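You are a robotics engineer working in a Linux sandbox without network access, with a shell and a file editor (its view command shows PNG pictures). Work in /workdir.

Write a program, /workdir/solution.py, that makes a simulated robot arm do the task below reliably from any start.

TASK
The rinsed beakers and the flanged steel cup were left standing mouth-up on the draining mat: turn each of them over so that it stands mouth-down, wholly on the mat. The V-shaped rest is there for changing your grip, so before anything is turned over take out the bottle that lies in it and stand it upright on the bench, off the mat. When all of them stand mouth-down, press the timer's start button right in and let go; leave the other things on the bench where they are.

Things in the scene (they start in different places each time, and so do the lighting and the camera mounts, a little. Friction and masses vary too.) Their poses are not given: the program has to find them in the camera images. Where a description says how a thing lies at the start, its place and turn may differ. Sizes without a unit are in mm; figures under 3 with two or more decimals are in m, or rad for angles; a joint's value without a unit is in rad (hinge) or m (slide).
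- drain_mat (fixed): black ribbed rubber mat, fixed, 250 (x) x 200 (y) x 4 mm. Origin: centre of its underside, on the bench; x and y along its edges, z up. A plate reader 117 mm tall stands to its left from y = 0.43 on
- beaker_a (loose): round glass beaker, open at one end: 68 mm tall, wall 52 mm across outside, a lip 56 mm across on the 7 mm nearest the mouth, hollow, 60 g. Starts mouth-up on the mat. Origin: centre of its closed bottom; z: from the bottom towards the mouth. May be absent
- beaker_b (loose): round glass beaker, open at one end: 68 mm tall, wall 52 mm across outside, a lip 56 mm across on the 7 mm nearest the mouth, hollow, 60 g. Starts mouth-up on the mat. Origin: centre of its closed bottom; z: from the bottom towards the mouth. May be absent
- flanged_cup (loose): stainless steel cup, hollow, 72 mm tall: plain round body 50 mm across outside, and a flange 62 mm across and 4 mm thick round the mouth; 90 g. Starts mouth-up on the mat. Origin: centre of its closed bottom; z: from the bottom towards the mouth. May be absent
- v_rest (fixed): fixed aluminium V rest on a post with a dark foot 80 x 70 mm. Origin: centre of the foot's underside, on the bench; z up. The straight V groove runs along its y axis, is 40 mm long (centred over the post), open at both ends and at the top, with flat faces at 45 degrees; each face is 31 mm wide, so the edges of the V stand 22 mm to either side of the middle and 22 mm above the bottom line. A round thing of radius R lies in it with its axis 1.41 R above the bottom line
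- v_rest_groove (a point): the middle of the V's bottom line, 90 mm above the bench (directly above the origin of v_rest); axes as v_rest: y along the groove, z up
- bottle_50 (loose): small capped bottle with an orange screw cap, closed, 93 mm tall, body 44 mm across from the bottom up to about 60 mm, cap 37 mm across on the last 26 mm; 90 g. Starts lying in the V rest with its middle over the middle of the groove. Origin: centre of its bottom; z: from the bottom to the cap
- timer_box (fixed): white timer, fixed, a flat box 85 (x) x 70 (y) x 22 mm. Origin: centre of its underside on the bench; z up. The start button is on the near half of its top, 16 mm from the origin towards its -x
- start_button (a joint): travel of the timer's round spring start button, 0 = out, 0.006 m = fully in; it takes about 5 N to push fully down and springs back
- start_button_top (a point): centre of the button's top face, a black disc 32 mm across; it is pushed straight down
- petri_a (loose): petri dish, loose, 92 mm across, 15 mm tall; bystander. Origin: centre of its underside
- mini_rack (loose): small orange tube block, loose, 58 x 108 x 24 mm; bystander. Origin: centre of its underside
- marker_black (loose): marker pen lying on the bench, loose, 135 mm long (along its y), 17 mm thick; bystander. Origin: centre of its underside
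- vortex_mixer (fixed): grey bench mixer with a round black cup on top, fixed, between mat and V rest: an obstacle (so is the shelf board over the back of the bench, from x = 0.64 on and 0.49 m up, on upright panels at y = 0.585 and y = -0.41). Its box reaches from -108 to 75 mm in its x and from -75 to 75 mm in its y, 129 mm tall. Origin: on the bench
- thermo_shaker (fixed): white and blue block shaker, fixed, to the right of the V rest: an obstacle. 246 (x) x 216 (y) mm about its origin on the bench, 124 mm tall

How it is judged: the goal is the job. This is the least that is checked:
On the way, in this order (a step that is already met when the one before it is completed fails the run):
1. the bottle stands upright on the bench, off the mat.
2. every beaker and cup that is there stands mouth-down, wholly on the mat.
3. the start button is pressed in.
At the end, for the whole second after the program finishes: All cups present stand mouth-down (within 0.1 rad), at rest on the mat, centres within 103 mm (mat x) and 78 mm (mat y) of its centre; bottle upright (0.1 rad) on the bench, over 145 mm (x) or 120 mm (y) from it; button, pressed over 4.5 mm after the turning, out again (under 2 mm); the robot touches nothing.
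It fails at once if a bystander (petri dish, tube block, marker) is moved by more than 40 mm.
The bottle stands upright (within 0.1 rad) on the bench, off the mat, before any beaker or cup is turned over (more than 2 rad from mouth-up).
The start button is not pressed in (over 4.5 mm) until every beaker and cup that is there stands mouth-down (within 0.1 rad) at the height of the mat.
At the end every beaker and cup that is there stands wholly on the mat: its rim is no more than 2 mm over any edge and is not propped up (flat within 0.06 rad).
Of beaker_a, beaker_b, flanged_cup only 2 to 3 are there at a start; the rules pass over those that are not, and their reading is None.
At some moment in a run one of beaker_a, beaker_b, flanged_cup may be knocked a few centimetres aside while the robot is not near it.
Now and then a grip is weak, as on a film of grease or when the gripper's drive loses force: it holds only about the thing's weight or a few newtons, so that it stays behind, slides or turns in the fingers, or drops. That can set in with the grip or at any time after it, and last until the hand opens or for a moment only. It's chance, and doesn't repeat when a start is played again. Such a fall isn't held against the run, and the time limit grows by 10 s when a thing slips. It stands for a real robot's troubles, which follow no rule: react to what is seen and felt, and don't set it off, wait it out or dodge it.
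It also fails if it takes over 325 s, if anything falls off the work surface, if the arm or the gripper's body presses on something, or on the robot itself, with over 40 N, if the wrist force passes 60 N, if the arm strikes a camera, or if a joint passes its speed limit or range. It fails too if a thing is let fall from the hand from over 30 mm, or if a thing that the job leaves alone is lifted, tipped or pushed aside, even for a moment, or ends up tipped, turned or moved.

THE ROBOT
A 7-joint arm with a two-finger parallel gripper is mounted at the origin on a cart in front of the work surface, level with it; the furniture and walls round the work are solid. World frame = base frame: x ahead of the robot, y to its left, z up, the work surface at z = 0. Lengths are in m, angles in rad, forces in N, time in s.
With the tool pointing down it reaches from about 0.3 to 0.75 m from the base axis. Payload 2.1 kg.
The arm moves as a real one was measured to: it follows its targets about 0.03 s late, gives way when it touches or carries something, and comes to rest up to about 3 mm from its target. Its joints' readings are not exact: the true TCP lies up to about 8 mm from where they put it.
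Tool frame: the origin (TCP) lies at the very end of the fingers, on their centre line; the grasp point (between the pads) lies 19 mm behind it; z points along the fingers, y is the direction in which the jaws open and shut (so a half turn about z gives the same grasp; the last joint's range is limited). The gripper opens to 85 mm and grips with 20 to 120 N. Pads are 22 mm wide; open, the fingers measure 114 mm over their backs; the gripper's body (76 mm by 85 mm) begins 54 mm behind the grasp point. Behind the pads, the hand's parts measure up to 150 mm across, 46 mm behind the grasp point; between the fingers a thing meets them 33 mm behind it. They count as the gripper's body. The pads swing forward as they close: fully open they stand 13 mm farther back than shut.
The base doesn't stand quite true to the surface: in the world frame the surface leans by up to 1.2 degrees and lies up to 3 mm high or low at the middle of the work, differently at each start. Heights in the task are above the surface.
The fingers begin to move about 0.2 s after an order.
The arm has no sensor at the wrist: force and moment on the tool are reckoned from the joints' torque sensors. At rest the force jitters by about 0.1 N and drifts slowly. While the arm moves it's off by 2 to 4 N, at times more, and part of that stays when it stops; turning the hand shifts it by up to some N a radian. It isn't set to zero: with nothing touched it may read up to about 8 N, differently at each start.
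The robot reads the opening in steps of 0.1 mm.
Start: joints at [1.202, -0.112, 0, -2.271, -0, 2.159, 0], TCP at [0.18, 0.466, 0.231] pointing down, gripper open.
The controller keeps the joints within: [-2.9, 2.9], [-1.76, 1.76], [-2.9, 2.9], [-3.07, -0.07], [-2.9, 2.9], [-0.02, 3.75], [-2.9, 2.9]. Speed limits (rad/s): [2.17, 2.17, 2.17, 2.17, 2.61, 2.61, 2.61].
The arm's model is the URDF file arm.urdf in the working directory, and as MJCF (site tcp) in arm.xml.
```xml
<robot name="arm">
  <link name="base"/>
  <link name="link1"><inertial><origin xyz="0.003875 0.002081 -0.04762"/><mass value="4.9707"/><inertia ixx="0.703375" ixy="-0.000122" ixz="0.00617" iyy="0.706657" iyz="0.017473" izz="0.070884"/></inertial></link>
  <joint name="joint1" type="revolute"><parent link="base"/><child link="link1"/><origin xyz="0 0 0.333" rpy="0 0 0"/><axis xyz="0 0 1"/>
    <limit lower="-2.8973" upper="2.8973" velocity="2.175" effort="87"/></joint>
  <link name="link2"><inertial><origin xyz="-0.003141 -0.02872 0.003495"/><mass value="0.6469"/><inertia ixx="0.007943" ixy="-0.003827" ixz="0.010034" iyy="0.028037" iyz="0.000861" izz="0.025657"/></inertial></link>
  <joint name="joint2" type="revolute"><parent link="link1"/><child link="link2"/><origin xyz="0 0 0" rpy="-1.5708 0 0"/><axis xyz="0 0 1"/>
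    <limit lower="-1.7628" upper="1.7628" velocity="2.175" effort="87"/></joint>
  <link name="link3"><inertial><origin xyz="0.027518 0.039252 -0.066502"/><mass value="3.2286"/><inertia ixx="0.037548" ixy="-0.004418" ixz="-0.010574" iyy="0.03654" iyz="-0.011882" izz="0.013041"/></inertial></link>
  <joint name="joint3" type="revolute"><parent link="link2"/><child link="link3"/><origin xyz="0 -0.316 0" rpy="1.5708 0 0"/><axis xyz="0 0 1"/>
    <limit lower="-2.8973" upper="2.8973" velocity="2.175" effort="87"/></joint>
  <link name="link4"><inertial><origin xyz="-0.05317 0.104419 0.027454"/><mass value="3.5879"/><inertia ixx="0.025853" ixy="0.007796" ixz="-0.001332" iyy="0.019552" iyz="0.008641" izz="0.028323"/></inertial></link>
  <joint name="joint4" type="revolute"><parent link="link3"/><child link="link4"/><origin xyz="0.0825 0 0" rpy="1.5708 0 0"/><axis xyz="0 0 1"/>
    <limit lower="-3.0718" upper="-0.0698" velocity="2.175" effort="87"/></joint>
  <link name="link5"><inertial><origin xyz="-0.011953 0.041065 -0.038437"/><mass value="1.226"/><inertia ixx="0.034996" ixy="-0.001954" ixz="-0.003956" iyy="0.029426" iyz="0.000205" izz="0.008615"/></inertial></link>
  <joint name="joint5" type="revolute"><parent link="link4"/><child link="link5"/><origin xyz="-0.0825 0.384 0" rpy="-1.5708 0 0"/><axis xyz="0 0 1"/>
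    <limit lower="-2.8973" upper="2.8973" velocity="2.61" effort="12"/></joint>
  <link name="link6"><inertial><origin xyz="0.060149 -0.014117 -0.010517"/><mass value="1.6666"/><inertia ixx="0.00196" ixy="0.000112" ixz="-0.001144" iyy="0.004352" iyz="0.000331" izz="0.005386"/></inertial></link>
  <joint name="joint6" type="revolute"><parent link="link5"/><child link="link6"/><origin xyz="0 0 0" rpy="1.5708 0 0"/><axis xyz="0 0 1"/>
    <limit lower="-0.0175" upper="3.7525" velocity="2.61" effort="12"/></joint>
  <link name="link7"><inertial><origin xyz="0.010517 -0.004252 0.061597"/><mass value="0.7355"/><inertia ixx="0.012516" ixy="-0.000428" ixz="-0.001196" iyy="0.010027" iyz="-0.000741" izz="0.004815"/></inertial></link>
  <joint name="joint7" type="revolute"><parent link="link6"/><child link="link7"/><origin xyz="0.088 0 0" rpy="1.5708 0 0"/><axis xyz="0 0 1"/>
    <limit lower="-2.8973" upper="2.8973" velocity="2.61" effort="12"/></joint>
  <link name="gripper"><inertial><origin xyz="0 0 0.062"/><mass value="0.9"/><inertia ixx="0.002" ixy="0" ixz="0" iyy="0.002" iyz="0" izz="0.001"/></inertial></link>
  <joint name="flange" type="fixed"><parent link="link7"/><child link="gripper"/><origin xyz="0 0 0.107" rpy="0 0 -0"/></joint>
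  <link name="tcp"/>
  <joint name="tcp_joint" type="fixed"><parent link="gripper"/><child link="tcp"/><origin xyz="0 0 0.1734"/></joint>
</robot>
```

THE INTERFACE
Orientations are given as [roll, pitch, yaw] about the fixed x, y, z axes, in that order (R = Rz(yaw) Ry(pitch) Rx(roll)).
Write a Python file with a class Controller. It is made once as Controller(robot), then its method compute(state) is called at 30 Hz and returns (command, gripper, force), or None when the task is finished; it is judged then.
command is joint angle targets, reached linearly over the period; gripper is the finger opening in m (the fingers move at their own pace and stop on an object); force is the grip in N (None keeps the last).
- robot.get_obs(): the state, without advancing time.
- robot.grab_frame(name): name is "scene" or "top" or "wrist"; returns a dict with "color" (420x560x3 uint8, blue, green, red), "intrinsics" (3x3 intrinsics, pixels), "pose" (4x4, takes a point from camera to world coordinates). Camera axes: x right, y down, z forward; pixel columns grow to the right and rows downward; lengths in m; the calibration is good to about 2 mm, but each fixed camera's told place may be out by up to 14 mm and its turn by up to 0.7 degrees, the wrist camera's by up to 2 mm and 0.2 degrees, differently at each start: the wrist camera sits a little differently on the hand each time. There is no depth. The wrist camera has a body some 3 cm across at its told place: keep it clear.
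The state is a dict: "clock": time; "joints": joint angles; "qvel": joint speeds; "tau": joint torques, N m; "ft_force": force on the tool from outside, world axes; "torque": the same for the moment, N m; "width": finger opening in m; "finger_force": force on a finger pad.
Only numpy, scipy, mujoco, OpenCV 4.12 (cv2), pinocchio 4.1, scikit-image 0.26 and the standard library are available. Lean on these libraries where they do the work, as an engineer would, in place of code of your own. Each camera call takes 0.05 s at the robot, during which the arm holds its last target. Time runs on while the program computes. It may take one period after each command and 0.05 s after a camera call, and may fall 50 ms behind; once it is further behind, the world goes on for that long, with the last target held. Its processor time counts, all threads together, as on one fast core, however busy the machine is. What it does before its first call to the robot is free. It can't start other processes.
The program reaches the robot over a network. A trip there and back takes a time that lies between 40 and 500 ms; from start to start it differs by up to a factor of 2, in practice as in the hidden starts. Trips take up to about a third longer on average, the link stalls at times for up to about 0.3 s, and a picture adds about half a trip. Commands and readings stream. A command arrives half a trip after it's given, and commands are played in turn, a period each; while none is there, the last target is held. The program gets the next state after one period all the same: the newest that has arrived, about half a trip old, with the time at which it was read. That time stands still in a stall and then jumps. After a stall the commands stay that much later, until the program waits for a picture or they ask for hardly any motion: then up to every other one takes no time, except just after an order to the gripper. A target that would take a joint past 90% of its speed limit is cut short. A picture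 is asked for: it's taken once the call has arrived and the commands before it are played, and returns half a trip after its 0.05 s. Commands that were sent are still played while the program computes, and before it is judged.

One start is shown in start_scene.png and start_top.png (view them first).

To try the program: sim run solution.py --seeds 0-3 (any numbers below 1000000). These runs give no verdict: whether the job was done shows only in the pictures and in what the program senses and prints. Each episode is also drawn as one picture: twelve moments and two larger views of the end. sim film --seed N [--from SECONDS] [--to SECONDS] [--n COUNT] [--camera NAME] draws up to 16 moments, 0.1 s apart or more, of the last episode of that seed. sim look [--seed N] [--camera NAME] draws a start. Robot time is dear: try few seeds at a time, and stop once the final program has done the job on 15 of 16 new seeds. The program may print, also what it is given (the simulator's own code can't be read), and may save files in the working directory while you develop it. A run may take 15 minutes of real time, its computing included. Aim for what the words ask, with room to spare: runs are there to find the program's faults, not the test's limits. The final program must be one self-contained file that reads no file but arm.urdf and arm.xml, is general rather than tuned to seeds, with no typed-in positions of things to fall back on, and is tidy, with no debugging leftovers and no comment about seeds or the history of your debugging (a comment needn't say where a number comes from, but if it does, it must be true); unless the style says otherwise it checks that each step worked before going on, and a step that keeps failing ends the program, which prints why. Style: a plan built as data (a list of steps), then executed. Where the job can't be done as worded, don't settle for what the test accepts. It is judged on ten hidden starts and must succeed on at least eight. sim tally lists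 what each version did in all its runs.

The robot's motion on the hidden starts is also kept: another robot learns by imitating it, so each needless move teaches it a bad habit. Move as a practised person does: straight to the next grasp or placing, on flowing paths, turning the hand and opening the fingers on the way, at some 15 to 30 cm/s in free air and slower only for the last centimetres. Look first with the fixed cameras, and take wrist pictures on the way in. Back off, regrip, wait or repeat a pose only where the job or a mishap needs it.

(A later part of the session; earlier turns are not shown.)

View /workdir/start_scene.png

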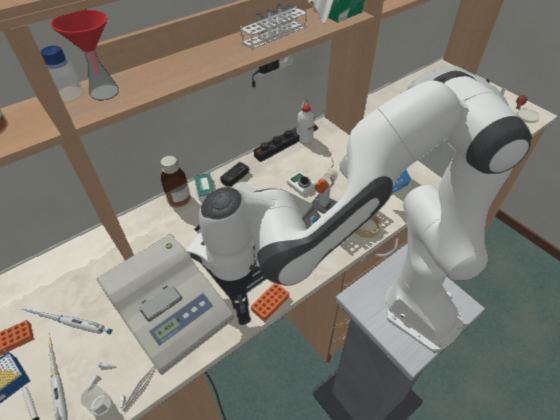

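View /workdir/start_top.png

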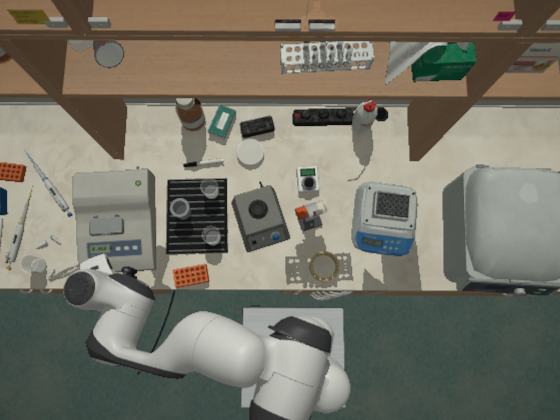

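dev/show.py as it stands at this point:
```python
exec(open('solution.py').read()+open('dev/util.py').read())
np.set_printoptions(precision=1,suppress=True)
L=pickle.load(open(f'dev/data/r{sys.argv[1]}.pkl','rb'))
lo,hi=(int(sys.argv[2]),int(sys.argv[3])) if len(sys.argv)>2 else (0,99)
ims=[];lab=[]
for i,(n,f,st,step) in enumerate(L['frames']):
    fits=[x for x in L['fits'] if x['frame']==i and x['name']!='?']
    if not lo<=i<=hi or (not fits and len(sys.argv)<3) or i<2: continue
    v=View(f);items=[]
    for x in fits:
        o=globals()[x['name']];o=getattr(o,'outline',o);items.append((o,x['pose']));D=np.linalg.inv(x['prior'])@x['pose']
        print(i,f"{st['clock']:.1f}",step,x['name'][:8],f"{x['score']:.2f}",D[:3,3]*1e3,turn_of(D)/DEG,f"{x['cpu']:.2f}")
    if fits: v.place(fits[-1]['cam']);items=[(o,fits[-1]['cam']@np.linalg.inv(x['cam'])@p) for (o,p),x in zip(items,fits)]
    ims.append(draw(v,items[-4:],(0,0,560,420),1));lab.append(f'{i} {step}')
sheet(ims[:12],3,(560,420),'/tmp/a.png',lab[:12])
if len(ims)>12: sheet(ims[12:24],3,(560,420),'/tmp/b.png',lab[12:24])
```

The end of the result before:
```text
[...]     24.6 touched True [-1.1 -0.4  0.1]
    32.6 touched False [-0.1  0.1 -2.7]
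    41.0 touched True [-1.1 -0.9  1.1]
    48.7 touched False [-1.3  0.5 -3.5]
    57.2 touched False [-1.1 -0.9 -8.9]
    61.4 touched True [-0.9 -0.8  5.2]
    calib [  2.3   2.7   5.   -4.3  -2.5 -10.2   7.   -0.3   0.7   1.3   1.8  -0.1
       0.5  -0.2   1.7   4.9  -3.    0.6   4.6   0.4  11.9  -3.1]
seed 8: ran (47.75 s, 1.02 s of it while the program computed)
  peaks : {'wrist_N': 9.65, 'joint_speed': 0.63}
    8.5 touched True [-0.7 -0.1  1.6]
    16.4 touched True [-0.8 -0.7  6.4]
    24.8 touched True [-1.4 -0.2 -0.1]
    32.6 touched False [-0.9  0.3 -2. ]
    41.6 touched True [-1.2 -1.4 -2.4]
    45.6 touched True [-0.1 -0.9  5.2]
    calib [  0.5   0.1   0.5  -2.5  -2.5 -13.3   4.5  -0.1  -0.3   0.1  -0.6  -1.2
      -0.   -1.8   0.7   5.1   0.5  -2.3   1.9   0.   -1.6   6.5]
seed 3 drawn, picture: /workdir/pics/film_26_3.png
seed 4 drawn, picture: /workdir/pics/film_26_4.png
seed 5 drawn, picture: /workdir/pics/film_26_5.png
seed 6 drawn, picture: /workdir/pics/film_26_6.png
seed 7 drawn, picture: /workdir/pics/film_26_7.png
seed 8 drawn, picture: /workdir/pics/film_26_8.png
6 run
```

```bash
cd /workdir; cat > dev/sig.py <<'E'
import pickle,sys,numpy as np
for s in sys.argv[1:]:
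    L=pickle.load(open(f'dev/data/r{s}.pkl','rb'));T=L['ticks'];seg=[];print('seed',s)
    for st,q,w in T+[(T[-1][0],0,1)]:
        if w==0 and (seg or st['finger_force']>5): seg.append((st['clock'],st['width']*1e3,st['finger_force']))
        elif seg:
            a=np.array(seg);b=a[6:] if len(a)>8 else a;odd=np.ptp(b[:,1])>.6 or b[:,2].min()<25
            print(f'  {a[0,0]:.1f}-{a[-1,0]:.1f} w {b[:,1].min():.1f}..{b[:,1].max():.1f} f {b[:,2].min():.0f}..{b[:,2].max():.0f}',' '.join(f'{t:.1f}:{w:.1f}/{f:.0f}' for t,w,f in a[::4]) if odd and a[0,1]>5 else '',end='\n' if odd else ';');seg=[]
    print()
E
python3 dev/sig.py 3 4 5 6 7 8
cat > dev/show.py <<'E'
exec(open('solution.py').read()+open('dev/util.py').read())
np.set_printoptions(precision=1,suppress=True)
ims=[];lab=[]
for arg in sys.argv[1:]:
  sd,fr=arg.split(':');L=pickle.load(open(f'dev/data/r{sd}.pkl','rb'));N=len(L['frames'])
  idx=[]
  for t in fr.split(','):
    if t[0]=='t': idx.append(int(np.argmin([abs(f[2]['clock']-float(t[1:])) for f in L['frames']])))
    elif '..' in t: a,b=map(int,t.split('..'));idx+=list(range(a%N,b%N+1))
    else: idx.append(int(t)%N)
  for i in idx:
    n,f,st,step=L['frames'][i]
    fits=[x for x in L['fits'] if x['frame']==i and x['name']!='?'][-4:]
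    v=View(f);items=[]
    for x in fits:
        o=globals()[x['name']];o=getattr(o,'outline',o);items.append((o,v.pose@np.linalg.inv(x['cam'])@x['pose']));D=offset_of(x['pose'],x['prior'])
        print(sd,i,f"{st['clock']:.1f}",step,x['name'][:8],f"{x['score']:.2f}",D[:3]*1e3,D[3:]/DEG)
    ims.append(draw(v,items,(0,0,560,420),1));lab.append(f'{sd}:{i} {step}')
sheet(ims,3,(560,420),'/tmp/a.png',lab)
E
python3 dev/show.py 3:-1 4:-3..-1 5:-2,t16.5 6:t14,t15.6,-1
```

View /tmp/a.png

```text
seed 3
  4.4-8.6 w 35.9..36.7 f 15..38 4.4:36.0/36 4.6:36.0/36 4.7:36.6/18 4.8:36.7/15 5.0:35.9/37 5.1:35.9/37 5.2:35.9/38 5.4:35.9/38 5.5:35.9/38 5.6:35.9/38 5.8:35.9/38 5.9:35.9/38 6.0:35.9/38 6.2:35.9/38 6.3:35.9/38 6.4:35.9/38 6.6:35.9/38 6.7:35.9/38 6.8:35.9/38 7.0:35.9/38 7.1:35.9/38 7.4:35.9/38 7.5:35.9/38 7.7:35.9/38 7.8:35.9/38 7.9:35.9/38 8.1:35.9/38 8.2:35.9/38 8.3:35.9/38 8.5:35.9/38 8.6:35.9/38
  13.0-17.1 w 59.6..59.6 f 38..39 ;  21.2-25.0 w 59.8..59.9 f 39..40 ;  28.5-31.4 w 51.4..53.5 f 4..38 28.5:51.9/36 28.6:51.6/37 28.8:51.6/37 28.9:51.6/36 29.0:51.6/37 29.2:51.6/37 29.3:51.6/37 29.4:51.6/37 29.6:51.6/37 29.7:52.1/20 29.8:51.4/36 30.0:51.4/36 30.1:51.4/36 30.2:51.4/36 30.3:51.4/36 30.5:51.4/36 30.6:51.4/36 30.8:51.4/36 30.9:51.4/36 31.0:51.4/36 31.1:51.4/36 31.3:51.4/36

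seed 4
  4.7-8.8 w 36.1..36.1 f 36..37 ;  13.3-17.4 w 52.3..52.3 f 36..37 ;  21.6-24.1 w 0.0..50.6 f 0..38 21.6:51.9/7 21.7:49.8/38 21.9:50.3/15 22.0:50.6/2 22.1:50.5/1 22.2:41.4/0 22.4:17.6/0 22.5:0.5/0 22.7:0.0/0 22.8:0.0/0 22.9:0.0/0 23.1:0.0/0 23.2:0.0/0 23.3:0.0/0 23.5:0.0/0 23.6:0.0/0 23.7:0.0/0 23.9:0.0/0 24.0:0.0/0 24.1:0.0/0

seed 5
  4.7-9.0 w 36.1..36.1 f 36..37 ;  13.3-17.6 w 52.3..52.3 f 36..37 ;  21.7-25.9 w 49.5..49.5 f 39..40 ;  30.1-34.1 w 59.6..59.6 f 39..41 ;
seed 6
  4.7-8.0 w 36.0..36.0 f 36..37 ;  11.5-15.2 w 60.5..60.5 f 38..40 ;  19.6-23.6 w 59.5..60.1 f 10..45 19.6:60.7/32 19.7:60.5/38 19.9:60.1/15 20.0:60.1/10 20.1:59.5/45 20.1:59.5/45 20.4:59.5/45 20.5:59.5/45 20.7:59.5/45 20.8:59.5/45 20.9:59.5/45 21.1:59.5/45 21.2:59.5/45 21.3:59.5/45 21.5:59.5/45 21.6:59.5/45 21.7:59.5/45 21.9:59.5/45 22.0:59.5/45 22.1:59.5/45 22.5:59.5/45 22.7:59.5/45 22.8:59.5/45 22.9:59.5/45 23.1:59.5/45 23.2:59.5/45 23.3:59.5/45 23.5:59.5/45 23.6:59.5/45
  26.8-31.0 w 52.2..52.2 f 37..37 ;  35.3-40.0 w 49.8..49.8 f 38..38 ;  43.9-48.3 w 51.8..51.8 f 36..37 ;  52.7-55.5 w 49.8..49.8 f 37..37 ;
seed 7
  4.8-8.3 w 35.9..36.0 f 34..36 ;  12.5-16.3 w 61.3..61.3 f 38..38 ;  20.6-24.6 w 61.2..61.2 f 37..39 ;  28.3-32.6 w 52.2..52.2 f 36..37 ;  36.6-41.0 w 49.8..49.8 f 39..39 ;  44.2-48.7 w 52.1..52.1 f 37..37 ;  52.8-57.2 w 49.7..49.7 f 37..37 ;  61.2-62.1 w 0.0..0.0 f 0..13 

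seed 8
  4.6-8.5 w 36.0..36.0 f 36..36 ;  12.9-16.4 w 60.4..60.4 f 37..38 ;  20.8-24.8 w 60.5..60.5 f 38..39 ;  28.1-32.6 w 52.2..52.2 f 37..37 ;  36.8-41.6 w 49.6..49.6 f 37..38 ;  45.6-46.4 w 0.0..0.0 f 0..3 

3 12 31.6 put beaker (rest) BEAKER 0.14 [ 3.8 -1.2 -0.7] [ 0.2 -4.4  0. ]
4 7 18.1 put beaker (rest) BEAKER 0.45 [ 0.8 -0.  -0. ] [-0.5 -0.  -0. ]
4 8 20.6 pick beaker (mat) REST_OUT 0.49 [ 5.5 -5.3  2.9] [-0.4 -0.5 -0.3]
4 8 20.6 pick beaker (mat) BEAKER 0.34 [-4.7  0.   7.7] [-0.4  0.  -0. ]
4 9 24.4 put beaker (mat) BEAKER 0.08 [-0.  -0.2 -0.9] [ 0.1 -3.   0. ]
5 11 29.2 pick steel cup (rest) MAT_OUTL 0.45 [-1.6  0.7  0.3] [0.1 0.1 0. ]
5 11 29.2 pick steel cup (rest) STEEL_CU 0.64 [ 0.   3.2 -1.5] [ 0.1 -0.   0. ]
5 6 16.5 put beaker (rest) BEAKER 0.34 [-3.9 -0.3  0. ] [ 0.1  1.4 -0. ]
5 6 16.5 put beaker (rest) REST_OUT 0.16 [-0.4  0.   0.4] [-0.  0. -0.]
6 6 14.4 put steel cup (rest) STEEL_CU 0.51 [-1.3 -1.   0.3] [ 0.3  0.4 -0. ]
6 6 14.4 put steel cup (rest) REST_OUT 0.14 [-0.7  0.   0.2] [-0.  0.  0.]
6 7 16.1 put steel cup (rest) STEEL_CU 0.49 [ 0.1 -0.2  0.1] [-0.   0.1 -0. ]
6 21 55.8 put beaker (mat) BEAKER 0.25 [ 3.4 -0.2 -2.4] [ 0.1 -6.4  0. ]
6 21 55.8 put beaker (mat) MAT_OUTL 0.42 [-0.3  0.9  0.6] [ 0.   0.2 -0. ]
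```

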